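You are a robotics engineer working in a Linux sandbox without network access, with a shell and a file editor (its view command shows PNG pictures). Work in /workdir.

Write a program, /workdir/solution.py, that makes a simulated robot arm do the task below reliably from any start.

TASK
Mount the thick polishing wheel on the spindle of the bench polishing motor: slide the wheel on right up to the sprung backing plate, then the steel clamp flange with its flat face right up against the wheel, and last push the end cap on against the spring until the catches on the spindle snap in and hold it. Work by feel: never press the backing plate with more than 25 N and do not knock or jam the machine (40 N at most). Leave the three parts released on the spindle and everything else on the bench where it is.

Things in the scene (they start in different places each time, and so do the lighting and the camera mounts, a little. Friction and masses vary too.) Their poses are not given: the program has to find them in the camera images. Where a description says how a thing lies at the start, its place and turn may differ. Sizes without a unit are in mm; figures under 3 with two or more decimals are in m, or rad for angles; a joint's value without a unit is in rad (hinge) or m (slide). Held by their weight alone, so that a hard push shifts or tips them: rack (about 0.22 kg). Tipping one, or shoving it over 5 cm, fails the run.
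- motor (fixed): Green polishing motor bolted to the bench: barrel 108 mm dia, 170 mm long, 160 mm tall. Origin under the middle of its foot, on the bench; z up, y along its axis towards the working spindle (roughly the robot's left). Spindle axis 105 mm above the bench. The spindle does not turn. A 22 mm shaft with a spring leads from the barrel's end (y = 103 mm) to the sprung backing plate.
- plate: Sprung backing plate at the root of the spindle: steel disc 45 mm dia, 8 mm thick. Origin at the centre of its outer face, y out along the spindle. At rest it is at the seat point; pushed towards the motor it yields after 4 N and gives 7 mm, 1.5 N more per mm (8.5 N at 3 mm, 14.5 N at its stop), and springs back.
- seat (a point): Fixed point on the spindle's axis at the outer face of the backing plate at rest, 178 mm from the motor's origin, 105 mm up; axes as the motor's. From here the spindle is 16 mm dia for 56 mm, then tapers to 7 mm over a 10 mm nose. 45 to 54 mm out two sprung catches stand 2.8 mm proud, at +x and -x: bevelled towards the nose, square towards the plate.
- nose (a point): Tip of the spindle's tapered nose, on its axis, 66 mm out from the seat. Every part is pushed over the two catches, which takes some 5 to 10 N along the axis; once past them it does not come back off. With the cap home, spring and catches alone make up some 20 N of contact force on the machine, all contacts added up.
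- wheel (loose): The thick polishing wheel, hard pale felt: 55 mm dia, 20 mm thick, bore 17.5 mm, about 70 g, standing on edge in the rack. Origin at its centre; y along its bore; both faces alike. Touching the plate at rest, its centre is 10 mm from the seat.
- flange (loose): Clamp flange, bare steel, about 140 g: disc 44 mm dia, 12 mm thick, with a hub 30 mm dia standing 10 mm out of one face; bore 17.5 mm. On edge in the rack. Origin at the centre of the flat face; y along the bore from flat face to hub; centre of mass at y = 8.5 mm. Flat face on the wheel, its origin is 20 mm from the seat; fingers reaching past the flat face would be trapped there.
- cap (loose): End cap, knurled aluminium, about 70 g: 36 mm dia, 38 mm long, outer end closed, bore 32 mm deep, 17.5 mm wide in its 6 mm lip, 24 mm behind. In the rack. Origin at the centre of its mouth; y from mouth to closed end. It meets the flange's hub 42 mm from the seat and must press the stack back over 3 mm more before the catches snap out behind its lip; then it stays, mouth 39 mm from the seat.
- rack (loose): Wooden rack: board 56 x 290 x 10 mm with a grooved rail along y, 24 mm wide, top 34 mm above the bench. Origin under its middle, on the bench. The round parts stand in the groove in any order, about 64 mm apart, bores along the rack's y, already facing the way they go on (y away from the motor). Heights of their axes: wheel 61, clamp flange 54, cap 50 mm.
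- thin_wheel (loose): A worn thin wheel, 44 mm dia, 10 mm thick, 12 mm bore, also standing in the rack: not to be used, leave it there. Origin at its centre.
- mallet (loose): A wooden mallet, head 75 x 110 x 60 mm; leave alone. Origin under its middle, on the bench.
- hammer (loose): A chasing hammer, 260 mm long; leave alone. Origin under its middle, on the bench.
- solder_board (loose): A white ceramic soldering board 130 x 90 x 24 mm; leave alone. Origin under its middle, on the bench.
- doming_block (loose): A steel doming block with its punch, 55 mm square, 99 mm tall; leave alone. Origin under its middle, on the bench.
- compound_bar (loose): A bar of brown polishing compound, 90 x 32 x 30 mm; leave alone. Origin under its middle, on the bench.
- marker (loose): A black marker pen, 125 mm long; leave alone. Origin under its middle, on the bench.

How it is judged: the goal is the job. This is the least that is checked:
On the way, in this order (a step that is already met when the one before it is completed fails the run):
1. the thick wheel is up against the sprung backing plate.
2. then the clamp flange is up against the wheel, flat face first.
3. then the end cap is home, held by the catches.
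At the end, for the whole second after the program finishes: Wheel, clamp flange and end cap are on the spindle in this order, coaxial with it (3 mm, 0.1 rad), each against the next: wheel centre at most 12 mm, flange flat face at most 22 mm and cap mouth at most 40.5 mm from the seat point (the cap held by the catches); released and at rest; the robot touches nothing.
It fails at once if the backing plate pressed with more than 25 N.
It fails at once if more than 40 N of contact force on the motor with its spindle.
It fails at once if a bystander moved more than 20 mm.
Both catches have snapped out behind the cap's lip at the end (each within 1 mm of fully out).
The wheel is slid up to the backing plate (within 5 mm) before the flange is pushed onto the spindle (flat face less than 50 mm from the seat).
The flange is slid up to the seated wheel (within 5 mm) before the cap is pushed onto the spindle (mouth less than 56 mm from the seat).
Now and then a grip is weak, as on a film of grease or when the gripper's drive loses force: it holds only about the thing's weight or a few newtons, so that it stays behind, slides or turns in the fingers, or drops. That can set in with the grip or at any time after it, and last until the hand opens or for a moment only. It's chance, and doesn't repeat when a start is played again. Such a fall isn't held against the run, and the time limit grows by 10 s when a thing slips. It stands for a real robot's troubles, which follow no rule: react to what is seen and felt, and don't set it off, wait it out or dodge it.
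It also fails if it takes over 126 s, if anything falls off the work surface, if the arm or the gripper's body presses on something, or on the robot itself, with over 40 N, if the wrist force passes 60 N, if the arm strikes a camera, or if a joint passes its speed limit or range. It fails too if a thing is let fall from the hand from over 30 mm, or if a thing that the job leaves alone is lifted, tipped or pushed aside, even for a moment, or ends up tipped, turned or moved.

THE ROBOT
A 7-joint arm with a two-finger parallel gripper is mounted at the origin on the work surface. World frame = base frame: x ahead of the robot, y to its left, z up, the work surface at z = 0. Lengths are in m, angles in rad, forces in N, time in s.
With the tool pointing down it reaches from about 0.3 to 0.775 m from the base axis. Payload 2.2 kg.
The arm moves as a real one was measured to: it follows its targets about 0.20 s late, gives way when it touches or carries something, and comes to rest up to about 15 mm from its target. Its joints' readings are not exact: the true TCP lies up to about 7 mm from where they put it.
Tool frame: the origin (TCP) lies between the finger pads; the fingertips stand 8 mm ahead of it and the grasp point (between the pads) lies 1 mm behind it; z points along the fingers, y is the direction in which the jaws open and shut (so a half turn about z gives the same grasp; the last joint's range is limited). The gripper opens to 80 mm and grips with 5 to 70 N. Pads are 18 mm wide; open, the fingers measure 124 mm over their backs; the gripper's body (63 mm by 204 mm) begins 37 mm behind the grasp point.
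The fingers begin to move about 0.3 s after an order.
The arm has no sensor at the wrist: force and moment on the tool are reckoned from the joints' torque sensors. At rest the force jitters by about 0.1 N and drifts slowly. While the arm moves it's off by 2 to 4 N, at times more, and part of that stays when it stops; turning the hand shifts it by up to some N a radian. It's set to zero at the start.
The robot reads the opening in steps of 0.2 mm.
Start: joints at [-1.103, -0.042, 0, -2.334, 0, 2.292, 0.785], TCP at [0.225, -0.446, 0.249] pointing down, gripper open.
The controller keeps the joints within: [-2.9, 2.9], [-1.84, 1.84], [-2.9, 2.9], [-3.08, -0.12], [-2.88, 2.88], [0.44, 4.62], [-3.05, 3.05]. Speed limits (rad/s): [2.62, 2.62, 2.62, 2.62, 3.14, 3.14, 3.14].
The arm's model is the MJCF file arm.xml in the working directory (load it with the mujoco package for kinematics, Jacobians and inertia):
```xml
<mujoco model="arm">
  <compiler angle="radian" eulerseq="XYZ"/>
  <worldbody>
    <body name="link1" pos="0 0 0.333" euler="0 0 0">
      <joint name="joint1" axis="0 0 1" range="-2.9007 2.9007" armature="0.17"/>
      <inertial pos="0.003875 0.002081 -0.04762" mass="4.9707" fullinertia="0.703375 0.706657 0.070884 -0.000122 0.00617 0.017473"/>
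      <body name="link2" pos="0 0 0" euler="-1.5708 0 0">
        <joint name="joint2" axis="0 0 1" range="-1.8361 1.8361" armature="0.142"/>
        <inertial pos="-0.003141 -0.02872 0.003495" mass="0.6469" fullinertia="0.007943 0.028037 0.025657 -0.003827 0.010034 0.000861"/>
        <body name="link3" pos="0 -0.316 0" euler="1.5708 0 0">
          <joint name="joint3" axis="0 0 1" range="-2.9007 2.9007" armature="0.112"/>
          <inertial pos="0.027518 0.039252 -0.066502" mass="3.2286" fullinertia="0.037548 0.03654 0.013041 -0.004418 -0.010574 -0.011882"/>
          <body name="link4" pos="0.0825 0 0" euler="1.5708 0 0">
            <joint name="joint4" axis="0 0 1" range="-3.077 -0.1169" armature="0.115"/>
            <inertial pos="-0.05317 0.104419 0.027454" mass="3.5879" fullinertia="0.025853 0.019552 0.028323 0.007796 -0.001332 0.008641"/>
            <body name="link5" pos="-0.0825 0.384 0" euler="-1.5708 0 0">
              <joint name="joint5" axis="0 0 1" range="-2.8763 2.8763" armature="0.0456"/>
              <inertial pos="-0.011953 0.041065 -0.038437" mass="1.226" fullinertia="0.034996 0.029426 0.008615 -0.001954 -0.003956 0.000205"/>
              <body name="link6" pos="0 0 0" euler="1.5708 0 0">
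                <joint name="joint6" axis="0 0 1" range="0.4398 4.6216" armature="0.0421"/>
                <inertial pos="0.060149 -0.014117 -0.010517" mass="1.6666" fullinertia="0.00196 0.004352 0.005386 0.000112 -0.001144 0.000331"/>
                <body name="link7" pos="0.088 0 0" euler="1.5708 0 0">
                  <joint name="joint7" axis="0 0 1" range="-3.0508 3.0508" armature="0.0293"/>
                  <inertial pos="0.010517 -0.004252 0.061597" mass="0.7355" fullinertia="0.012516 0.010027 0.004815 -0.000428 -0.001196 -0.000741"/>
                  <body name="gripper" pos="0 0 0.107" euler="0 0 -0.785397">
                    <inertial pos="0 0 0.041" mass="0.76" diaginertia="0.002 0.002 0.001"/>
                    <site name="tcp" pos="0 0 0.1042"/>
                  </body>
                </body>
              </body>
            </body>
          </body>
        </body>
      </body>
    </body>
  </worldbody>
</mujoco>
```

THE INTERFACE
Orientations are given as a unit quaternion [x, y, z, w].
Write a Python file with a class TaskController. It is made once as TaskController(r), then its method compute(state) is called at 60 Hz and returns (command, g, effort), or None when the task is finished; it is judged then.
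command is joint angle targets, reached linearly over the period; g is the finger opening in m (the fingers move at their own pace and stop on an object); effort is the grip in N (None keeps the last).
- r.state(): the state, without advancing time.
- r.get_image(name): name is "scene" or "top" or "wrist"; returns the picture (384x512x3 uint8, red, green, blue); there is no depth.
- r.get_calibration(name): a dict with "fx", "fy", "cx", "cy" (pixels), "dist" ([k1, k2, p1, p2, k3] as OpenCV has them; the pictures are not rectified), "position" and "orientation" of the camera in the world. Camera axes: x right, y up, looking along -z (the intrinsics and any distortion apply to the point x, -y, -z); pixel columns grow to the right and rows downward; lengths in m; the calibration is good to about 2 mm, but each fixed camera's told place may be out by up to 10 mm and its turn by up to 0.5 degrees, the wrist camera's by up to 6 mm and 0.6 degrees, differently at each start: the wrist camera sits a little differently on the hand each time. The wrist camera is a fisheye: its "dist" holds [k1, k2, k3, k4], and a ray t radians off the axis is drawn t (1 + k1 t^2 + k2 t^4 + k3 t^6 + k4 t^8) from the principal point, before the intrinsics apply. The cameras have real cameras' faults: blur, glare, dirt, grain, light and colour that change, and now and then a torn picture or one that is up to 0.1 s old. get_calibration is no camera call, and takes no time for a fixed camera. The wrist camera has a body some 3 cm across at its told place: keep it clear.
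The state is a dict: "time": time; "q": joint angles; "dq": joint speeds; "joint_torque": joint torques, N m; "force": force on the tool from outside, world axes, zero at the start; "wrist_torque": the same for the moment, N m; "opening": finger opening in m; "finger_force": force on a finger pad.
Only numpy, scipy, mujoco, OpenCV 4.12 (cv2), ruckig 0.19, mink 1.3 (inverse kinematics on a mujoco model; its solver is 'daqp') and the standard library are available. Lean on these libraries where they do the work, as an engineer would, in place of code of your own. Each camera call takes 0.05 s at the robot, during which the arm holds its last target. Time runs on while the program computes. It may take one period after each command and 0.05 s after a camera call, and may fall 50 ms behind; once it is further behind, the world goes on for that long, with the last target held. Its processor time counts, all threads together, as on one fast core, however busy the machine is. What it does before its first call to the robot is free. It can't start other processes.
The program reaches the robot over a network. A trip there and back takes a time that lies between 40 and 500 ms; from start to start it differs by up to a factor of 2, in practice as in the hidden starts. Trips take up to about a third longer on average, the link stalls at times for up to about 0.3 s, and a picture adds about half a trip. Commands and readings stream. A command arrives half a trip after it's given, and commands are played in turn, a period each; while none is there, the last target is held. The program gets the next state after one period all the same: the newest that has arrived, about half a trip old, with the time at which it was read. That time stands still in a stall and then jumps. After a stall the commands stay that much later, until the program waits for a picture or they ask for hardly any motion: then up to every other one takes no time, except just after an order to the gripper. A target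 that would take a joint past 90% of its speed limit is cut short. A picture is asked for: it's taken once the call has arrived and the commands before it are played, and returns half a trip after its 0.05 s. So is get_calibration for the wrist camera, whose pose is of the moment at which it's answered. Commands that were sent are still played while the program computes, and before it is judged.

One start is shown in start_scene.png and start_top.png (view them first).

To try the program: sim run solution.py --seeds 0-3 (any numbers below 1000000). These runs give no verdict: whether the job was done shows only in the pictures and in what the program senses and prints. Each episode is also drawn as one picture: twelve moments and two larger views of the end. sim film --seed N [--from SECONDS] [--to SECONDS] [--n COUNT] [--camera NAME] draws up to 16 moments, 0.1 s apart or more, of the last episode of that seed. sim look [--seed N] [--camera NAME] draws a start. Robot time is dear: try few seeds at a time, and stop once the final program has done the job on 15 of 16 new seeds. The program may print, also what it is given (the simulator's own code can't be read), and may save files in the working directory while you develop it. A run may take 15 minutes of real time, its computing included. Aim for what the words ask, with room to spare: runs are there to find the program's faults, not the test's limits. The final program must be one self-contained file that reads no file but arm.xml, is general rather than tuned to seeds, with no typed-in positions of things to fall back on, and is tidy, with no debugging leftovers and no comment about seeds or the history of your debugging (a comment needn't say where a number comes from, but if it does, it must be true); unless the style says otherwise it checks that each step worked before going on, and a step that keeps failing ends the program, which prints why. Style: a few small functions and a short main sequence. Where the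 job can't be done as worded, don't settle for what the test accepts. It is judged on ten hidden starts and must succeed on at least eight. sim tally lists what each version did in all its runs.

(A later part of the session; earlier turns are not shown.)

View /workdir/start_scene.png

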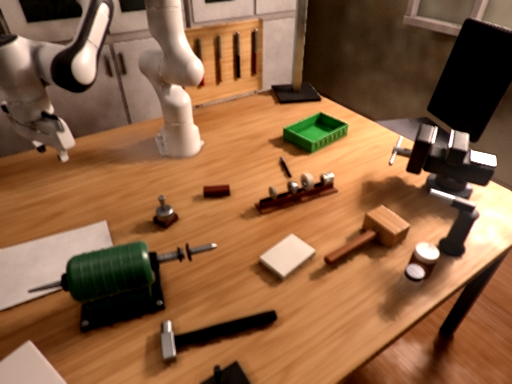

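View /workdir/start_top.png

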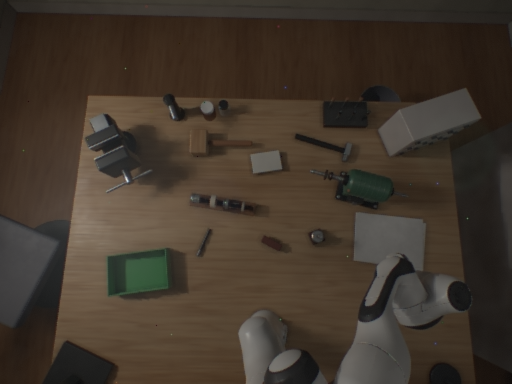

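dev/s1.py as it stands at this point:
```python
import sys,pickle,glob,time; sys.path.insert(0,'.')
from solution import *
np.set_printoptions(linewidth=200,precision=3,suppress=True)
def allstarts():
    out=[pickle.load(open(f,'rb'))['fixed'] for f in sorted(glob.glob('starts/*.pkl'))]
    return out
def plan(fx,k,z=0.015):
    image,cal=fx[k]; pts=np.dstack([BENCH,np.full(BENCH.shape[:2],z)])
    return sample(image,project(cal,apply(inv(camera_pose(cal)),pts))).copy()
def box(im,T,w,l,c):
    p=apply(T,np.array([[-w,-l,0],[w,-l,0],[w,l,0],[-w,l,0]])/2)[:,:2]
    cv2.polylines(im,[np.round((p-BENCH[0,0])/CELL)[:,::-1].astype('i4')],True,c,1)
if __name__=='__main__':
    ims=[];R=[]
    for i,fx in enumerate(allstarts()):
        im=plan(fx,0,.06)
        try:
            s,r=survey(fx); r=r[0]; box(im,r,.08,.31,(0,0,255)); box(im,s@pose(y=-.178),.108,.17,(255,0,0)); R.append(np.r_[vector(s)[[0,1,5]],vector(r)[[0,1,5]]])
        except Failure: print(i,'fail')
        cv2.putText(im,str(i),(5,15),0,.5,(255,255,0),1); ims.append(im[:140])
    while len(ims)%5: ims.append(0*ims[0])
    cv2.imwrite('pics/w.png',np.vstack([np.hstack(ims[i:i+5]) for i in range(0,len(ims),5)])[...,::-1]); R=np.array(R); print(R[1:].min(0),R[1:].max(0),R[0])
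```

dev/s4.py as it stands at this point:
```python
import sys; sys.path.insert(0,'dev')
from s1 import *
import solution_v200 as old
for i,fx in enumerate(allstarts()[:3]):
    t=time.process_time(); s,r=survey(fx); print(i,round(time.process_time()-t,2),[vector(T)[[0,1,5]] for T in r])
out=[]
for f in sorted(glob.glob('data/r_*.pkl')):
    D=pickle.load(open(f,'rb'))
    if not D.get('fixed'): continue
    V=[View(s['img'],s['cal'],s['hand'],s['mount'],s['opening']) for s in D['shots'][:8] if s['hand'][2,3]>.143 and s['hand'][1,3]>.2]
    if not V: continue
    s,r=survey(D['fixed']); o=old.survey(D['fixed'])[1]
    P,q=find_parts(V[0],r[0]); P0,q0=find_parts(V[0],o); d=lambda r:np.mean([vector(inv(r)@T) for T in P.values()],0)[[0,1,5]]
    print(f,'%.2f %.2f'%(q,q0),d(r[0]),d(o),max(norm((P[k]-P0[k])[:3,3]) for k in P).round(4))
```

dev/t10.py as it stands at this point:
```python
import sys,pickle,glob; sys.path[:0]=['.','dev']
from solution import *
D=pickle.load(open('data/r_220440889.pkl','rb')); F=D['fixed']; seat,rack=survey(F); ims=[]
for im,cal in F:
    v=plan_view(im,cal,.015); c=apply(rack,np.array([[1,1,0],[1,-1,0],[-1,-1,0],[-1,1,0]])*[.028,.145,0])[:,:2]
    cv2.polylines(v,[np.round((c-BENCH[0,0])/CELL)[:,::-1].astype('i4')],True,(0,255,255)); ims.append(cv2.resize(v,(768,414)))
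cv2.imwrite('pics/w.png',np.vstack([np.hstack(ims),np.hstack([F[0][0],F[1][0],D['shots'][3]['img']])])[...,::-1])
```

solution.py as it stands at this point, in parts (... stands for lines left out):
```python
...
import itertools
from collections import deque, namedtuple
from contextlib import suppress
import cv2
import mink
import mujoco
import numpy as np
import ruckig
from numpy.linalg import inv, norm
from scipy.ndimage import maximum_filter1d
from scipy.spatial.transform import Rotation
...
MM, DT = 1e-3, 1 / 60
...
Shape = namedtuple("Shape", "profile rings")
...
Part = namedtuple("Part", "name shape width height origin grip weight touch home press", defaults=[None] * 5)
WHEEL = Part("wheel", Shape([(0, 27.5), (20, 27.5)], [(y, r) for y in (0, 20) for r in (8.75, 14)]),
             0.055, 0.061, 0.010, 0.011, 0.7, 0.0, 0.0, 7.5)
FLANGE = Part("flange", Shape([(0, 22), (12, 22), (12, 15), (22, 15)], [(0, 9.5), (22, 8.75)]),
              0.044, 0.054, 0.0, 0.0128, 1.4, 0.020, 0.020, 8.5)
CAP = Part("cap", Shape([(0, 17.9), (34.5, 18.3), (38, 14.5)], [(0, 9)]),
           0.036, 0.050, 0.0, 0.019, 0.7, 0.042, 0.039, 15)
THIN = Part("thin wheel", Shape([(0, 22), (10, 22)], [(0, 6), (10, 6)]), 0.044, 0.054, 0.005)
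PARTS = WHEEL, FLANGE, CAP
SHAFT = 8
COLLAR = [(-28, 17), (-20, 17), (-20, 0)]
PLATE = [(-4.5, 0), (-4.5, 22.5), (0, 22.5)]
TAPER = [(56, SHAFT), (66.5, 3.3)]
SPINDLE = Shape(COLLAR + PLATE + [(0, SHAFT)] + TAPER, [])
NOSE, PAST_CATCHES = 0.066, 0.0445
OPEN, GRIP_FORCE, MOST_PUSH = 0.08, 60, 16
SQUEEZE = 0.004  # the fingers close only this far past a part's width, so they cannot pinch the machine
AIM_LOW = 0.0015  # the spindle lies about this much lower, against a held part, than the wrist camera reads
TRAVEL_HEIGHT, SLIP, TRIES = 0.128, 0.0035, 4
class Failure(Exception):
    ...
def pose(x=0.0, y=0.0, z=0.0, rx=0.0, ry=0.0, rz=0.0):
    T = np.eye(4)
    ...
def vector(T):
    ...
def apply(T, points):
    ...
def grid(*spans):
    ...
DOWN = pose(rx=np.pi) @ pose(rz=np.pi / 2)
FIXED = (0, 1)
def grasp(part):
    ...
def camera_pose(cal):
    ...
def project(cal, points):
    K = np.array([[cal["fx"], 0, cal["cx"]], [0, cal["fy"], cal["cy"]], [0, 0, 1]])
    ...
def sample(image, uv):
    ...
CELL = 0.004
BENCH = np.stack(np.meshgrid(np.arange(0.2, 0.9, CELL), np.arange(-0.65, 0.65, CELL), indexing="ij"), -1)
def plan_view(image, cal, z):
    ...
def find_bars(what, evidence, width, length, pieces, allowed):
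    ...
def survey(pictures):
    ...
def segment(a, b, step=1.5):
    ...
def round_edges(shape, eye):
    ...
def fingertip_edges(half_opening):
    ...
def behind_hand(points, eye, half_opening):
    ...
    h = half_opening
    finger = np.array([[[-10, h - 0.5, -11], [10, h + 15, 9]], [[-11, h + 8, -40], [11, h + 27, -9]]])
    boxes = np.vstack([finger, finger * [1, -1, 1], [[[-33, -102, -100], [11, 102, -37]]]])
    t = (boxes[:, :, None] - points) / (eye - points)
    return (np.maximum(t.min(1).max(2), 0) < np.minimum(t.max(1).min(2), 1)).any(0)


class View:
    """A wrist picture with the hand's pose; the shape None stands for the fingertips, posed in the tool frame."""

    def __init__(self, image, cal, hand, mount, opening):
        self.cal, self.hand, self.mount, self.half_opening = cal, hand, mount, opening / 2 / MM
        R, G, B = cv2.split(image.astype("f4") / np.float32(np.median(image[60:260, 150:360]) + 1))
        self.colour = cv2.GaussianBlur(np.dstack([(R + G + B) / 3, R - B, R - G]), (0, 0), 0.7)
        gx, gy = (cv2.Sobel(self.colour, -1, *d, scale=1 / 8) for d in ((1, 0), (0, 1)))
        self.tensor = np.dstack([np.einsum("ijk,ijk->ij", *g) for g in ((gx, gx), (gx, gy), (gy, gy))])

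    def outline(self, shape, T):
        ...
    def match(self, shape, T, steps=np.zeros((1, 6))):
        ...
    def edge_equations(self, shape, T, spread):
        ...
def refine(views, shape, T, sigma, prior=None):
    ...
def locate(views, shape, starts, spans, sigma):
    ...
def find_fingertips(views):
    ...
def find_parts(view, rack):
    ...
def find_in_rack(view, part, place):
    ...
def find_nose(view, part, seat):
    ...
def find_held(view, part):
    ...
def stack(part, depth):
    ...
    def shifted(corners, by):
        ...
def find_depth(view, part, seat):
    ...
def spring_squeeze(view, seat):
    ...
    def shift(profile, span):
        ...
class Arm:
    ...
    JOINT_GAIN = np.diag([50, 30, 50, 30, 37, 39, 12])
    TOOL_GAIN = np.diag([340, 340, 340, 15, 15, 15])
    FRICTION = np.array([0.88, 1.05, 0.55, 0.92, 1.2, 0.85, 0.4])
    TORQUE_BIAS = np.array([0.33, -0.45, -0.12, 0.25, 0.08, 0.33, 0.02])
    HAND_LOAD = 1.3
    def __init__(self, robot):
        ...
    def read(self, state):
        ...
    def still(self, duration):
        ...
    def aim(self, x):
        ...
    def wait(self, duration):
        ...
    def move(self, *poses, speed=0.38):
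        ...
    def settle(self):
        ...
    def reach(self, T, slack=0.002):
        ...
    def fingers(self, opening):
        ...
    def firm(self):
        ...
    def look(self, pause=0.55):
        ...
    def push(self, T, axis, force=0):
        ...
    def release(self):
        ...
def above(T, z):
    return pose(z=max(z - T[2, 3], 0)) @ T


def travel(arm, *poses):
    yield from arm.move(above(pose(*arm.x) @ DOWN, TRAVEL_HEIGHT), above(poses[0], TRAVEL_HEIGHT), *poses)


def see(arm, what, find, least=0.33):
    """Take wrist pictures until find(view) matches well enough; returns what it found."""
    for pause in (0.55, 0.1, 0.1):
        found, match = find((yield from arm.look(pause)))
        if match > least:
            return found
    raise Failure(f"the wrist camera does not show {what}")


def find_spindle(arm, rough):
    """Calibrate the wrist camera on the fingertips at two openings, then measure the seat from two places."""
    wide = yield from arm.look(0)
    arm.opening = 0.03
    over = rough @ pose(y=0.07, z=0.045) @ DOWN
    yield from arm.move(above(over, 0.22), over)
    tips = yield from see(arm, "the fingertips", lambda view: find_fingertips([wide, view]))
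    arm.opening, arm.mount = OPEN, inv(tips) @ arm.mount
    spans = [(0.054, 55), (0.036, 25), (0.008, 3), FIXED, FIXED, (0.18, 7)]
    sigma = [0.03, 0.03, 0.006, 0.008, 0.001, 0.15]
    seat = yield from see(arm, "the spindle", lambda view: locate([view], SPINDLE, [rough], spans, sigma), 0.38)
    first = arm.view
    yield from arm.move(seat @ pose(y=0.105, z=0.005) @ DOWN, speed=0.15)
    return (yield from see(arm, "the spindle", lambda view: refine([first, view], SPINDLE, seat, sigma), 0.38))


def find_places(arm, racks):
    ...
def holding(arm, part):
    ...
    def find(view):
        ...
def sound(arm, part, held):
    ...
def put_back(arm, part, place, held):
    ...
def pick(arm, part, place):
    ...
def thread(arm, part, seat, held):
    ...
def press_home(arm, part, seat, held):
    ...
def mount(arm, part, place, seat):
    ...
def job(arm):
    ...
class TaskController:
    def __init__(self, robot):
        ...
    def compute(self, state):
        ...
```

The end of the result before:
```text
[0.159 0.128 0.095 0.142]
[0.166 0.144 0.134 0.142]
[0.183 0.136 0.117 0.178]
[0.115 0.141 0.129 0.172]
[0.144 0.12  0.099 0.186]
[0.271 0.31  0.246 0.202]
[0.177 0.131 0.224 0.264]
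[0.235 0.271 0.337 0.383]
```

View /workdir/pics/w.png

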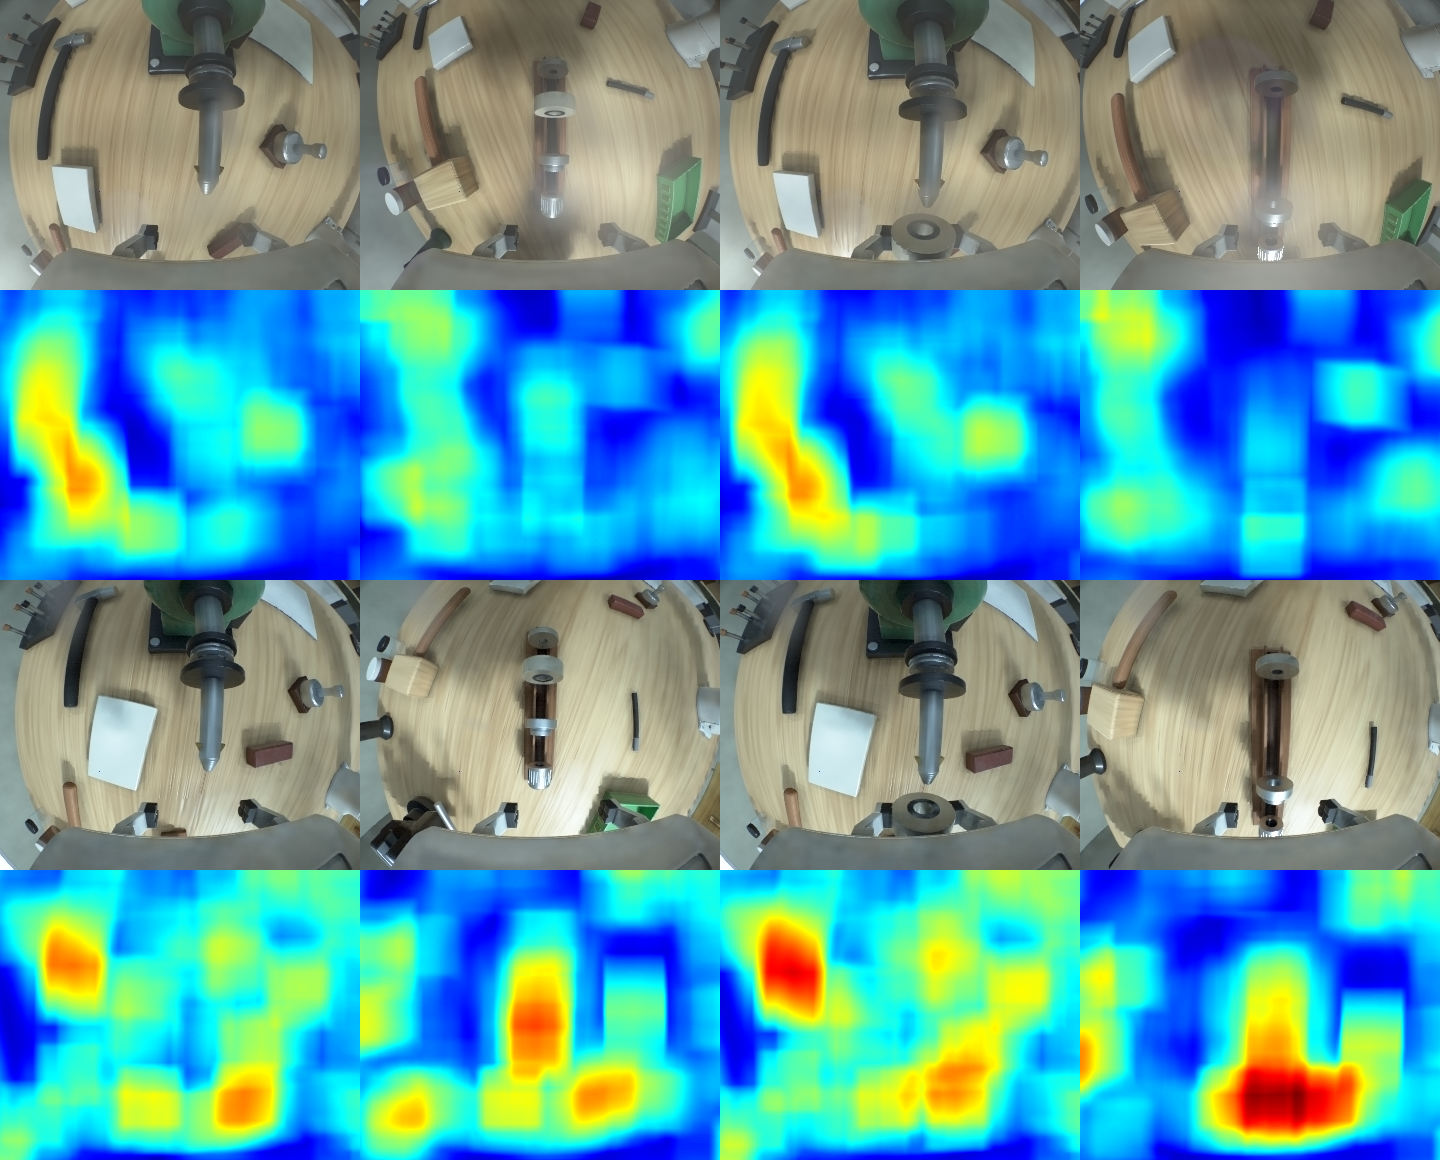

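```bash
cd /workdir && python - <<'E'
s=open('solution.py').read()
s=s.replace('''class View:
''','''def clear_haze(colour):
    """Restore the contrast where glare or dirt on the lens has washed it out."""
    around = cv2.blur(colour, (61, 61))
    detail = colour - around
    contrast = np.sqrt(abs(cv2.blur(detail[..., 0] ** 2, (61, 61))))
    return around + detail / np.clip(contrast / 0.22, 0.4, 1)[..., None]


class View:
''')
s=s.replace("self.colour = cv2.GaussianBlur(np.dstack([(R + G + B) / 3, R - B, R - G]), (0, 0), 0.7)","self.colour = clear_haze(cv2.GaussianBlur(np.dstack([(R + G + B) / 3, R - B, R - G]), (0, 0), 0.7))")
open('solution.py','w').write(s)
E
cat > dev/s8.py <<'E'
import sys; sys.path.insert(0,'dev')
from s1 import *
import solution as S
from multiprocessing import Pool
ch=S.clear_haze
def haze(im):
    r=np.random.default_rng(0); return np.clip(im*.4+.6*im.mean()*1.15+r.normal(0,1,im.shape),0,255).astype('u1')
def one(f):
    D=pickle.load(open(f,'rb')); rough,racks=survey(D['fixed']); out={}; sigma=[0.03, 0.03, 0.006, 0.008, 0.001, 0.15]; ref={}
    for mode in ('old','new','oldH','newH'):
        S.clear_haze=ch if 'new' in mode else (lambda c:c); o=out[mode]=[]
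        V=[View(haze(s['img']) if 'H' in mode else s['img'],s['cal'],s['hand'],s['mount'],s['opening']) for s in D['shots']]
        T,q=find_fingertips(V[:2]); o.append(('tips',q,*T[:3,3]))
        T,q=locate(V[2:3],SPINDLE,[rough],[(0.054, 55), (0.036, 25), (0.008, 3), FIXED, FIXED, (0.18, 7)],sigma); o.append(('spindle1',q,*T[:3,3]))
        T,q=refine(V[2:4],SPINDLE,T,sigma); o.append(('spindle2',q,*T[:3,3])); seat=ref.setdefault('seat',T)
        P,q=find_parts(V[4],racks[0]); o+=[('parts',q,*T[:3,3]) for T in P.values()]; P=ref.setdefault('P',P); p=None
        o.append(('falserack',find_parts(V[4],racks[0]@pose(x=.11))[1],0,0,0))
        o.append(('falsespindle',locate(V[2:3],SPINDLE,[rough@pose(x=.1)],[(0.054, 55), (0.036, 25), (0.008, 3), FIXED, FIXED, (0.18, 7)],sigma)[1],0,0,0))
        for v in V[5:]:
            h=(inv(seat)@v.hand)[:3,3]; hov=[p for p in PARTS if norm(vector(inv(P[p.name]@pose(z=.048)@grasp(p))@v.hand)[:3])<.014]
            if v.half_opening>38 and hov: p=hov[0]; T,q=find_in_rack(v,p,P[p.name]); o.append(('rack '+p.name,q,*T[:3,3]))
            elif p is None: continue
            elif v.half_opening>38:
                if h[1]<.12:
                    d,q=find_depth(v,p,seat); o.append(('depth '+p.name,q,0,d,0))
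                    if p is CAP: o.append(('squeeze',spring_squeeze(v,seat)*1e3,0,0,0))
            elif h[1]-p.grip>.07:
                T,q=find_held(v,p); o.append(('held '+p.name,q,*T[:3,3])); held=T
                if h[1]<.13: seen=find_nose(v,p,seat); o.append(('nose '+p.name,0,*seen[:3,3]))
            else:
                d,q=find_depth(v,p,seen); o.append(('slip '+p.name,1e3*(d-(inv(seen)@v.hand@held)[1,3]),0,d,0))
    return out
if __name__=='__main__':
    F=sorted(glob.glob('data/r_*.pkl'))[-14:]; R=Pool(4).map(one,F); pickle.dump(R,open('dev/s8.pkl','wb'))
    for k in sorted({r[0] for o in R for r in o['old']}):
        print(k)
        for mode in R[0]:
            a=np.array([r[1:] for o in R for r in o[mode] if r[0]==k]); b=np.array([r[1:] for o in R for r in o['old'] if r[0]==k]); e=norm(a[:,1:]-b[:,1:],axis=1)*1e3
            print('   %-5s n=%d min %.2f med %.2f max %.2f | dev med %.1f worst %s'%(mode,len(a),a[:,0].min(),np.median(a[:,0]),a[:,0].max(),np.median(e),np.sort(e)[-3:].round(1)))
E
nproc; OMP_NUM_THREADS=1 python dev/s8.py
```

```text
4
depth cap
   old   n=15 min 0.10 med 0.46 max 0.61 | dev med 0.0 worst [0. 0. 0.]
   new   n=15 min 0.12 med 0.54 max 0.67 | dev med 0.0 worst [0.  0.7 0.7]
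   oldH  n=15 min 0.05 med 0.31 max 0.44 | dev med 0.0 worst [0.7 0.7 0.7]
   newH  n=15 min 0.09 med 0.47 max 0.62 | dev med 0.0 worst [0.  0.  0.7]
depth flange
   old   n=13 min 0.46 med 0.56 max 0.63 | dev med 0.0 worst [0. 0. 0.]
   new   n=13 min 0.50 med 0.61 max 0.67 | dev med 0.0 worst [0.  0.  0.7]
   oldH  n=13 min 0.30 med 0.39 max 0.48 | dev med 0.0 worst [0.  0.7 0.7]
   newH  n=13 min 0.47 med 0.57 max 0.64 | dev med 0.0 worst [0.  0.  0.7]
depth wheel
   old   n=14 min 0.41 med 0.60 max 0.66 | dev med 0.0 worst [0. 0. 0.]
   new   n=14 min 0.47 med 0.65 max 0.69 | dev med 0.0 worst [0. 0. 0.]
   oldH  n=14 min 0.28 med 0.43 max 0.51 | dev med 0.0 worst [0. 0. 0.]
   newH  n=14 min 0.42 med 0.61 max 0.68 | dev med 0.0 worst [0. 0. 0.]
falserack
   old   n=14 min 0.08 med 0.17 max 0.29 | dev med 0.0 worst [0. 0. 0.]
   new   n=14 min 0.10 med 0.18 max 0.30 | dev med 0.0 worst [0. 0. 0.]
   oldH  n=14 min 0.03 med 0.08 max 0.18 | dev med 0.0 worst [0. 0. 0.]
   newH  n=14 min 0.07 med 0.15 max 0.22 | dev med 0.0 worst [0. 0. 0.]
falsespindle
   old   n=14 min 0.12 med 0.31 max 0.38 | dev med 0.0 worst [0. 0. 0.]
   new   n=14 min 0.24 med 0.32 max 0.38 | dev med 0.0 worst [0. 0. 0.]
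   oldH  n=14 min 0.07 med 0.21 max 0.28 | dev med 0.0 worst [0. 0. 0.]
   newH  n=14 min 0.13 med 0.28 max 0.33 | dev med 0.0 worst [0. 0. 0.]
held cap
   old   n=26 min 0.46 med 0.61 max 0.67 | dev med 0.0 worst [0. 0. 0.]
   new   n=26 min 0.47 med 0.61 max 0.68 | dev med 0.0 worst [0.1 0.1 0.1]
   oldH  n=26 min 0.30 med 0.44 max 0.51 | dev med 0.1 worst [0.2 0.6 1. ]
   newH  n=26 min 0.43 med 0.55 max 0.62 | dev med 0.1 worst [0.3 0.7 1.1]
held flange
   old   n=26 min 0.44 med 0.63 max 0.71 | dev med 0.0 worst [0. 0. 0.]
   new   n=26 min 0.49 med 0.63 max 0.71 | dev med 0.0 worst [0.1 0.1 0.1]
   oldH  n=26 min 0.25 med 0.44 max 0.55 | dev med 0.1 worst [0.2 0.2 0.3]
   newH  n=26 min 0.41 med 0.57 max 0.66 | dev med 0.0 worst [0.1 0.1 0.1]
held wheel
   old   n=42 min 0.41 med 0.63 max 0.71 | dev med 0.0 worst [0. 0. 0.]
   new   n=42 min 0.53 med 0.63 max 0.71 | dev med 0.0 worst [0.1 0.1 0.3]
   oldH  n=42 min 0.24 med 0.45 max 0.53 | dev med 0.1 worst [0.2 0.5 0.6]
   newH  n=42 min 0.40 med 0.60 max 0.66 | dev med 0.0 worst [0.1 0.2 0.2]
nose cap
   old   n=12 min 0.00 med 0.00 max 0.00 | dev med 0.0 worst [0. 0. 0.]
   new   n=12 min 0.00 med 0.00 max 0.00 | dev med 0.0 worst [0.  0.  0.1]
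   oldH  n=12 min 0.00 med 0.00 max 0.00 | dev med 0.1 worst [0.1 0.1 0.2]
   newH  n=12 min 0.00 med 0.00 max 0.00 | dev med 0.0 worst [0.  0.1 0.1]
nose flange
   old   n=12 min 0.00 med 0.00 max 0.00 | dev med 0.0 worst [0. 0. 0.]
   new   n=12 min 0.00 med 0.00 max 0.00 | dev med 0.0 worst [0.  0.1 0.1]
   oldH  n=12 min 0.00 med 0.00 max 0.00 | dev med 0.1 worst [0.1 0.1 0.1]
   newH  n=12 min 0.00 med 0.00 max 0.00 | dev med 0.0 worst [0.  0.1 0.1]
nose wheel
   old   n=19 min 0.00 med 0.00 max 0.00 | dev med 0.0 worst [0. 0. 0.]
   new   n=19 min 0.00 med 0.00 max 0.00 | dev med 0.0 worst [0. 0. 0.]
   oldH  n=19 min 0.00 med 0.00 max 0.00 | dev med 0.0 worst [0.1 0.1 0.1]
   newH  n=19 min 0.00 med 0.00 max 0.00 | dev med 0.0 worst [0.1 0.1 0.1]
parts
   old   n=56 min 0.40 med 0.51 max 0.60 | dev med 0.0 worst [0. 0. 0.]
   new   n=56 min 0.50 med 0.53 max 0.60 | dev med 0.1 worst [1.3 1.3 2.3]
   oldH  n=56 min 0.25 med 0.35 max 0.43 | dev med 0.3 worst [1.3 1.6 2.7]
   newH  n=56 min 0.41 med 0.49 max 0.54 | dev med 0.2 worst [1.4 2.1 2.6]
rack cap
   old   n=14 min 0.43 med 0.55 max 0.65 | dev med 0.0 worst [0. 0. 0.]
   new   n=14 min 0.45 med 0.55 max 0.65 | dev med 0.0 worst [0.1 0.1 0.1]
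   oldH  n=14 min 0.28 med 0.40 max 0.48 | dev med 0.2 worst [0.3 0.4 0.7]
   newH  n=14 min 0.40 med 0.50 max 0.55 | dev med 0.1 worst [0.2 0.2 0.2]
rack flange
   old   n=17 min 0.28 med 0.50 max 0.58 | dev med 0.0 worst [0. 0. 0.]
   new   n=17 min 0.37 med 0.50 max 0.58 | dev med 0.0 worst [0.5 0.6 0.7]
   oldH  n=17 min 0.16 med 0.33 max 0.41 | dev med 0.5 worst [1.  1.  1.1]
   newH  n=17 min 0.28 med 0.44 max 0.48 | dev med 0.1 worst [0.3 0.5 0.6]
rack wheel
   old   n=19 min 0.42 med 0.65 max 0.70 | dev med 0.0 worst [0. 0. 0.]
   new   n=19 min 0.51 med 0.65 max 0.70 | dev med 0.0 worst [0.1 0.1 0.2]
   oldH  n=19 min 0.25 med 0.46 max 0.52 | dev med 0.1 worst [0.4 0.4 0.5]
   newH  n=19 min 0.42 med 0.56 max 0.65 | dev med 0.1 worst [0.2 0.2 0.4]
slip cap
   old   n=23 min -3.30 med -1.09 max 1.52 | dev med 0.0 worst [0. 0. 0.]
   new   n=23 min -3.31 med -1.12 max 0.82 | dev med 0.0 worst [0.  0.7 0.7]
   oldH  n=23 min -3.13 med -1.09 max 1.50 | dev med 0.0 worst [0.  0.  0.7]
   newH  n=23 min -3.22 med -1.08 max 18.69 | dev med 0.0 worst [ 0.7  0.7 19.6]
slip flange
   old   n=24 min -1.58 med 0.25 max 1.67 | dev med 0.0 worst [0. 0. 0.]
   new   n=24 min -1.58 med 0.29 max 1.62 | dev med 0.0 worst [0.  0.  0.7]
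   oldH  n=24 min -1.45 med 0.20 max 1.72 | dev med 0.0 worst [0.7 0.7 1.4]
   newH  n=24 min -1.52 med 0.28 max 1.68 | dev med 0.0 worst [0.7 0.7 0.7]
slip wheel
   old   n=28 min -1.47 med 0.11 max 12.17 | dev med 0.0 worst [0. 0. 0.]
   new   n=28 min -1.43 med 0.15 max 12.18 | dev med 0.0 worst [0.7 1.4 1.4]
   oldH  n=28 min -1.56 med -0.04 max 12.12 | dev med 0.0 worst [1.4 1.4 1.4]
   newH  n=28 min -1.53 med 0.10 max 12.15 | dev med 0.0 worst [0.7 1.4 1.4]
spindle1
   old   n=14 min 0.57 med 0.66 max 0.69 | dev med 0.0 worst [0. 0. 0.]
   new   n=14 min 0.63 med 0.67 max 0.70 | dev med 0.0 worst [0.1 0.1 0.1]
   oldH  n=14 min 0.40 med 0.50 max 0.53 | dev med 0.1 worst [0.2 0.2 0.2]
   newH  n=14 min 0.58 med 0.64 max 0.68 | dev med 0.1 worst [0.1 0.1 0.6]
spindle2
   old   n=14 min 0.50 med 0.59 max 0.62 | dev med 0.0 worst [0. 0. 0.]
   new   n=14 min 0.57 med 0.62 max 0.64 | dev med 0.0 worst [0.1 0.1 0.1]
   oldH  n=14 min 0.34 med 0.44 max 0.46 | dev med 0.1 worst [0.2 0.2 0.4]
   newH  n=14 min 0.50 med 0.59 max 0.61 | dev med 0.1 worst [0.1 0.2 0.2]
squeeze
   old   n=15 min -0.85 med 2.29 max 3.04 | dev med 0.0 worst [0. 0. 0.]
   new   n=15 min -0.84 med 2.29 max 3.05 | dev med 0.0 worst [0. 0. 0.]
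   oldH  n=15 min -0.84 med 2.26 max 3.03 | dev med 0.0 worst [0. 0. 0.]
   newH  n=15 min -0.81 med 2.31 max 3.06 | dev med 0.0 worst [0. 0. 0.]
tips
   old   n=14 min 0.57 med 0.73 max 0.77 | dev med 0.0 worst [0. 0. 0.]
   new   n=14 min 0.65 med 0.73 max 0.78 | dev med 0.0 worst [0.  0.  0.1]
   oldH  n=14 min 0.40 med 0.59 max 0.63 | dev med 0.0 worst [0.1 0.1 0.1]
   newH  n=14 min 0.58 med 0.71 max 0.75 | dev med 0.0 worst [0.1 0.1 0.1]
```

```bash
cd /workdir && sed -i 's/def see(arm, what, find, least=0.33)/def see(arm, what, find, least=0.27)/; s/spans, sigma), 0.38)/spans, sigma), 0.42)/; s/seat, sigma), 0.38))/seat, sigma), 0.42))/' solution.py && grep -n '0\.42\|least=' solution.py; awk 'length>120' solution.py; md5sum solution.py; sim run solution.py --seeds 306; sim run solution.py --seeds 400-407 | tee dev/final3.txt
```

```text
533:def see(arm, what, find, least=0.27):
552:    seat = yield from see(arm, "the spindle", lambda view: locate([view], SPINDLE, [rough], spans, sigma), 0.42)
555:    return (yield from see(arm, "the spindle", lambda view: refine([first, view], SPINDLE, seat, sigma), 0.42))
88a11f8a1e57e69e5cd25f301e1ad2f2  solution.py
seed 306: ran (76.38 s, 4.76 s of it while the program computed)
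  peaks (forces smoothed over 0.04 s; joint_speed as a share of its limit): {'wrist_N': 14.68, 'joint_speed': 0.7}
  printed:
    The wheel is home, seen 1.0 mm from the seat.
    The flange is home, seen 20.3 mm from the seat.
    The cap is home, seen 40.2 mm from the seat.
    Done: wheel, flange and cap are on the spindle, and the catches hold the spring in.
seed 306 drawn, picture: /workdir/pics/film_123_306.png
1 run
seed 400: ran (77.0 s, 5.03 s of it while the program computed)
  peaks (forces smoothed over 0.04 s; joint_speed as a share of its limit): {'wrist_N': 14.22, 'joint_speed': 0.54}
  printed:
    The wheel is home, seen 1.0 mm from the seat.
    The flange is home, seen 20.3 mm from the seat.
    The cap is home, seen 40.2 mm from the seat.
    Done: wheel, flange and cap are on the spindle, and the catches hold the spring in.
seed 401: ran (83.52 s, 4.9 s of it while the program computed)
  peaks (forces smoothed over 0.04 s; joint_speed as a share of its limit): {'wrist_N': 14.69, 'joint_speed': 0.44}
  printed:
    The wheel is home, seen 1.7 mm from the seat.
    The flange is home, seen 20.3 mm from the seat.
    The cap is home, seen 39.5 mm from the seat.
    Done: wheel, flange and cap are on the spindle, and the catches hold the spring in.
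seed 402: ran (79.48 s, 4.63 s of it while the program computed)
  peaks (forces smoothed over 0.04 s; joint_speed as a share of its limit): {'wrist_N': 14.83, 'joint_speed': 0.55}
  printed:
    The grip on the wheel failed on lifting: gripping it again.
    The wheel is home, seen 1.0 mm from the seat.
    The flange is home, seen 20.3 mm from the seat.
    The cap is home, seen 39.5 mm from the seat.
    Done: wheel, flange and cap are on the spindle, and the catches hold the spring in.
seed 403: ran (78.27 s, 4.42 s of it while the program computed)
  peaks (forces smoothed over 0.04 s; joint_speed as a share of its limit): {'wrist_N': 14.88, 'joint_speed': 0.54}
  printed:
    The wheel is home, seen 1.7 mm from the seat.
    The flange is home, seen 20.3 mm from the seat.
    The cap is home, seen 40.2 mm from the seat.
    Done: wheel, flange and cap are on the spindle, and the catches hold the spring in.
seed 404: ran (76.03 s, 5.09 s of it while the program computed)
  peaks (forces smoothed over 0.04 s; joint_speed as a share of its limit): {'wrist_N': 14.96, 'joint_speed': 0.52}
  printed:
    The wheel is home, seen 1.0 mm from the seat.
    The flange is home, seen 20.3 mm from the seat.
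    The cap is home, seen 39.5 mm from the seat.
    Done: wheel, flange and cap are on the spindle, and the catches hold the spring in.
seed 405: ran (77.0 s, 4.72 s of it while the program computed)
  peaks (forces smoothed over 0.04 s; joint_speed as a share of its limit): {'wrist_N': 14.51, 'joint_speed': 0.55}
  printed:
    The wheel is home, seen 1.7 mm from the seat.
    The flange is home, seen 20.3 mm from the seat.
    The cap is home, seen 40.2 mm from the seat.
    Done: wheel, flange and cap are on the spindle, and the catches hold the spring in.
seed 406: ran (79.07 s, 5.23 s of it while the program computed)
  peaks (forces smoothed over 0.04 s; joint_speed as a share of its limit): {'wrist_N': 14.5, 'joint_speed': 0.53}
  printed:
    The wheel is home, seen 1.0 mm from the seat.
    The flange is home, seen 20.3 mm from the seat.
    The cap is home, seen 40.2 mm from the seat.
    Done: wheel, flange and cap are on the spindle, and the catches hold the spring in.
seed 407: ran (96.9 s, 5.22 s of it while the program computed)
  peaks (forces smoothed over 0.04 s; joint_speed as a share of its limit): {'wrist_N': 14.22, 'joint_speed': 0.52}
  printed:
    The wheel is home, seen 1.7 mm from the seat.
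    The grip on the flange failed on lifting: gripping it again.
    The flange is home, seen 20.3 mm from the seat.
    The grip on the cap failed on lifting: gripping it again.
    The cap is home, seen 39.5 mm from the seat.
    Done: wheel, flange and cap are on the spindle, and the catches hold the spring in.
seed 400 drawn, picture: /workdir/pics/film_131_400.png
seed 401 drawn, picture: /workdir/pics/film_131_401.png
seed 402 drawn, picture: /workdir/pics/film_131_402.png
seed 403 drawn, picture: /workdir/pics/film_131_403.png
seed 404 drawn, picture: /workdir/pics/film_131_404.png
seed 405 drawn, picture: /workdir/pics/film_131_405.png
seed 406 drawn, picture: /workdir/pics/film_131_406.png
seed 407 drawn, picture: /workdir/pics/film_131_407.png
8 run
```

```bash
cd /workdir && sim run solution.py --seeds 408-415 | tee -a dev/final3.txt; md5sum solution.py
```

View /workdir/pics/film_131_407.png

```text
seed 408: ran (76.3 s, 3.88 s of it while the program computed)
  peaks (forces smoothed over 0.04 s; joint_speed as a share of its limit): {'wrist_N': 15.18, 'joint_speed': 0.47}
  printed:
    The wheel is home, seen 1.0 mm from the seat.
    The flange is home, seen 20.3 mm from the seat.
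    The cap is home, seen 39.5 mm from the seat.
    Done: wheel, flange and cap are on the spindle, and the catches hold the spring in.
seed 409: ran (104.28 s, 5.53 s of it while the program computed)
  peaks (forces smoothed over 0.04 s; joint_speed as a share of its limit): {'wrist_N': 14.65, 'joint_speed': 0.51}
  printed:
    The wheel is home, seen 1.0 mm from the seat.
    The flange is home, seen 20.3 mm from the seat.
    The grip on the cap failed on lifting: gripping it again.
    The grip on the cap failed on lifting: gripping it again.
    The cap is home, seen 40.2 mm from the seat.
    Done: wheel, flange and cap are on the spindle, and the catches hold the spring in.
seed 410: ran (78.2 s, 4.42 s of it while the program computed)
  peaks (forces smoothed over 0.04 s; joint_speed as a share of its limit): {'wrist_N': 14.92, 'joint_speed': 0.48}
  printed:
    The wheel is home, seen 1.0 mm from the seat.
    The flange is home, seen 20.3 mm from the seat.
    The cap is home, seen 39.5 mm from the seat.
    Done: wheel, flange and cap are on the spindle, and the catches hold the spring in.
seed 411: ran (79.28 s, 4.51 s of it while the program computed)
  peaks (forces smoothed over 0.04 s; joint_speed as a share of its limit): {'wrist_N': 14.85, 'joint_speed': 0.45}
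  printed:
    The wheel is home, seen 1.0 mm from the seat.
    The flange is home, seen 19.6 mm from the seat.
    The cap is home, seen 39.5 mm from the seat.
    Done: wheel, flange and cap are on the spindle, and the catches hold the spring in.
seed 412: ran (77.31 s, 5.2 s of it while the program computed)
  peaks (forces smoothed over 0.04 s; joint_speed as a share of its limit): {'wrist_N': 13.98, 'joint_speed': 0.63}
  printed:
    The wheel is home, seen 1.0 mm from the seat.
    The flange is home, seen 20.3 mm from the seat.
    The cap is home, seen 39.5 mm from the seat.
    Done: wheel, flange and cap are on the spindle, and the catches hold the spring in.
seed 413: ran (80.83 s, 5.29 s of it while the program computed)
  peaks (forces smoothed over 0.04 s; joint_speed as a share of its limit): {'wrist_N': 14.07, 'joint_speed': 0.55}
  printed:
    The wheel is home, seen 1.0 mm from the seat.
    The flange is home, seen 20.3 mm from the seat.
    The cap is home, seen 40.2 mm from the seat.
    Done: wheel, flange and cap are on the spindle, and the catches hold the spring in.
seed 414: ran (85.33 s, 4.96 s of it while the program computed)
  peaks (forces smoothed over 0.04 s; joint_speed as a share of its limit): {'wrist_N': 14.55, 'joint_speed': 0.55}
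  printed:
    The wheel is home, seen 1.0 mm from the seat.
    The grip on the flange failed on lifting: gripping it again.
    The flange is home, seen 21.0 mm from the seat.
    The cap is home, seen 39.5 mm from the seat.
    Done: wheel, flange and cap are on the spindle, and the catches hold the spring in.
seed 415: ran (80.38 s, 4.57 s of it while the program computed)
  peaks (forces smoothed over 0.04 s; joint_speed as a share of its limit): {'wrist_N': 14.79, 'joint_speed': 0.5}
  printed:
    The wheel is home, seen 1.7 mm from the seat.
    The flange is home, seen 20.3 mm from the seat.
    The cap is home, seen 39.5 mm from the seat.
    Done: wheel, flange and cap are on the spindle, and the catches hold the spring in.
seed 408 drawn, picture: /workdir/pics/film_139_408.png
seed 409 drawn, picture: /workdir/pics/film_139_409.png
seed 410 drawn, picture: /workdir/pics/film_139_410.png
seed 411 drawn, picture: /workdir/pics/film_139_411.png
seed 412 drawn, picture: /workdir/pics/film_139_412.png
seed 413 drawn, picture: /workdir/pics/film_139_413.png
seed 414 drawn, picture: /workdir/pics/film_139_414.png
seed 415 drawn, picture: /workdir/pics/film_139_415.png
8 run
88a11f8a1e57e69e5cd25f301e1ad2f2  solution.py
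```

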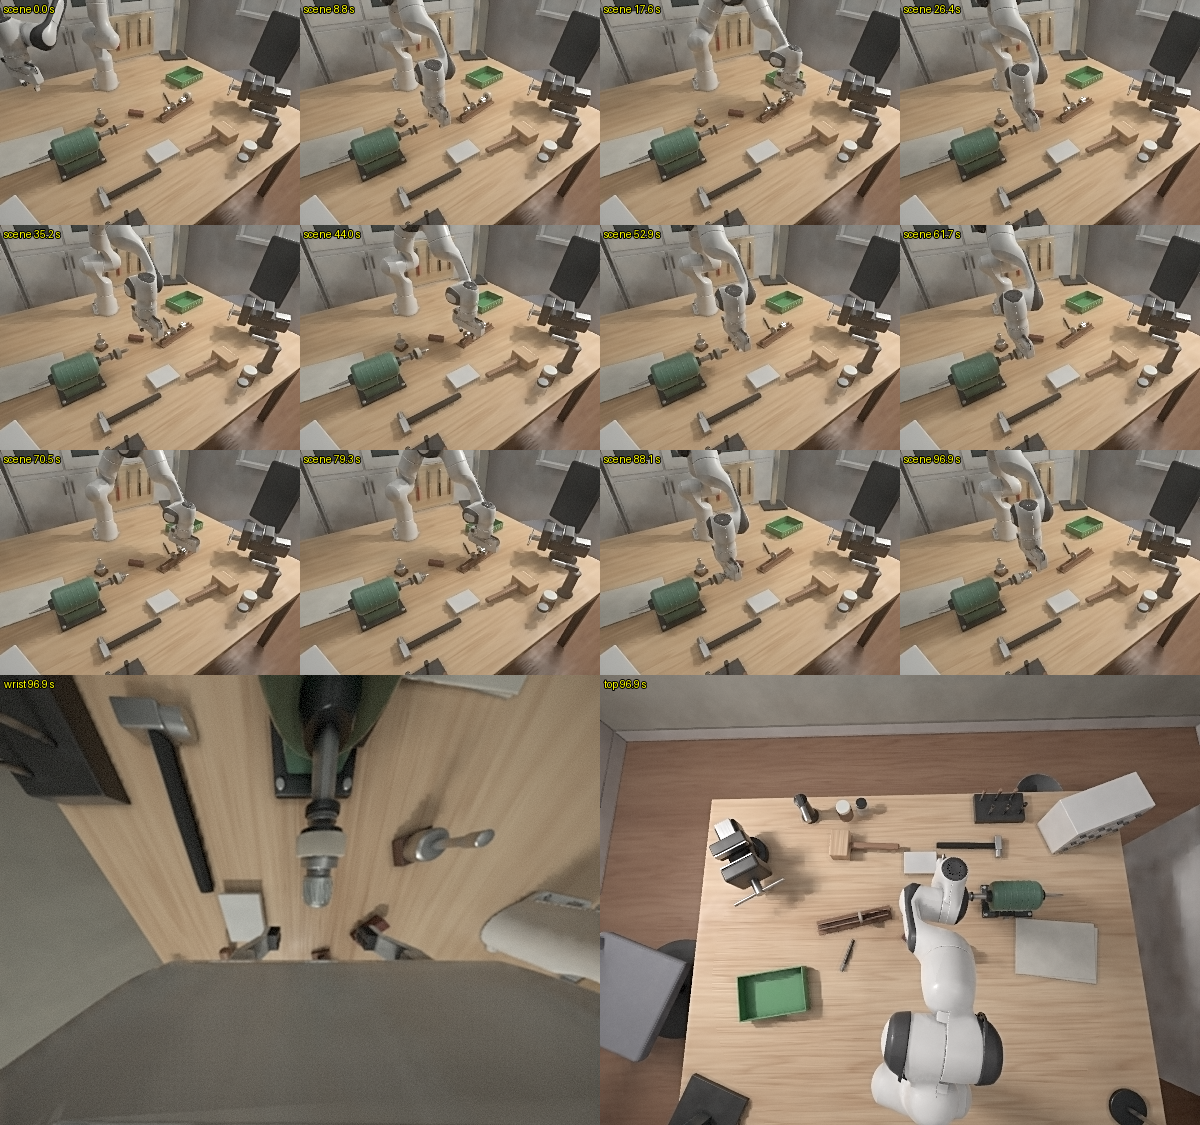

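```bash
cd /workdir && python - <<'E'
import cv2,glob,numpy as np
F=sorted(glob.glob('pics/film_131_40*.png'))+sorted(glob.glob('pics/film_139_4*.png')); T=[]
for f in F:
    im=cv2.imread(f); a=cv2.resize(im[775:925,270:370],(120,180),interpolation=cv2.INTER_CUBIC)
    s=cv2.resize(im[50:210,20:270],(281,180)); e=cv2.resize(im[500:660,920:1170],(281,180)); t=np.hstack([s,e,a]); cv2.putText(t,f[-7:-4],(4,16),0,.6,(0,255,255),2); T.append(t)
cv2.imwrite('pics/w.png',np.vstack([np.hstack(T[i:i+2]) for i in range(0,16,2)]))
E
sim tally | tail -14; python -m pyflakes solution.py 2>/dev/null; grep -n -i 'seed\|debug' solution.py; wc -l solution.py
```

View /workdir/pics/w.png

```text
versions 1-7: 30 runs
version 8, dev/logged.py: 8 runs, on seeds 15-22; peak wrist force 16 N, highest fall 0 mm, largest shift of a thing to be left alone 2 mm
version 9, dev/loggedB.py: 1 runs, on seeds 23; peak wrist force 10 N, highest fall 0 mm, largest shift of a thing to be left alone 0 mm
version 10, dev/loggedA.py: 1 runs, on seeds 16; peak wrist force 15 N, highest fall 0 mm, largest shift of a thing to be left alone 1 mm
version 11, dev/loggedB.py: 1 runs, on seeds 25; peak wrist force 11 N, highest fall 0 mm, largest shift of a thing to be left alone 2 mm
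version 12, dev/loggedA.py: 1 runs, on seeds 24; peak wrist force 12 N, highest fall 68 mm, largest shift of a thing to be left alone 1 mm
version 13, dev/logged.py: 8 runs, on seeds 100-107; peak wrist force 15 N, highest fall 0 mm, largest shift of a thing to be left alone 3 mm
version 14, solution.py: 8 runs, on seeds 200-207; peak wrist force 15 N, highest fall 1 mm, largest shift of a thing to be left alone 2 mm
version 15, solution.py: 4 runs, on seeds 208-211; peak wrist force 15 N, highest fall 0 mm, largest shift of a thing to be left alone 2 mm
version 16, dev/grab.py: 49 runs, on seeds 210,1000-1047; peak wrist force 0 N, highest fall 0 mm, largest shift of a thing to be left alone 0 mm
version 17, solution.py: 9 runs, on seeds 210,300-307; peak wrist force 15 N, highest fall 0 mm, largest shift of a thing to be left alone 3 mm
version 18, dev/logged.py: 2 runs, on seeds 305-306; peak wrist force 14 N, highest fall 0 mm, largest shift of a thing to be left alone 2 mm
version 19, solution.py as it stands: 17 runs, on seeds 306,400-415; peak wrist force 15 N, highest fall 0 mm, largest shift of a thing to be left alone 3 mm
697 solution.py
```

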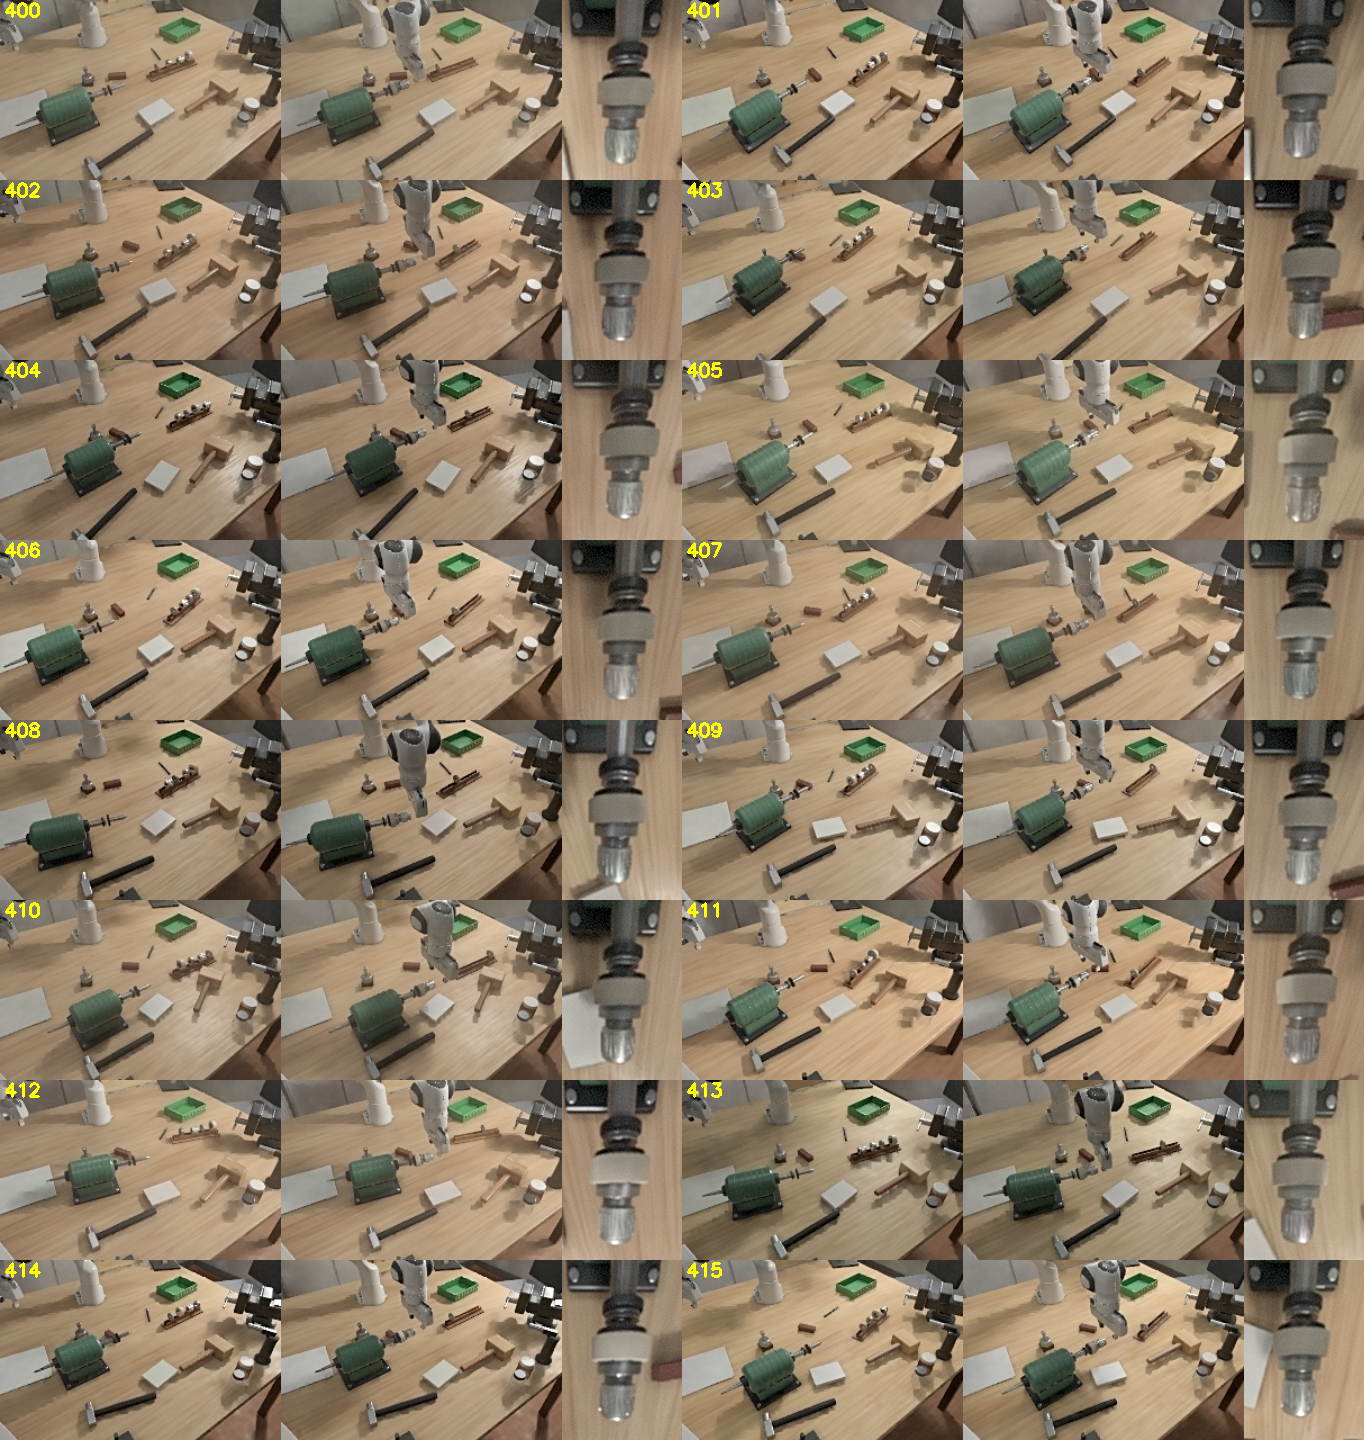

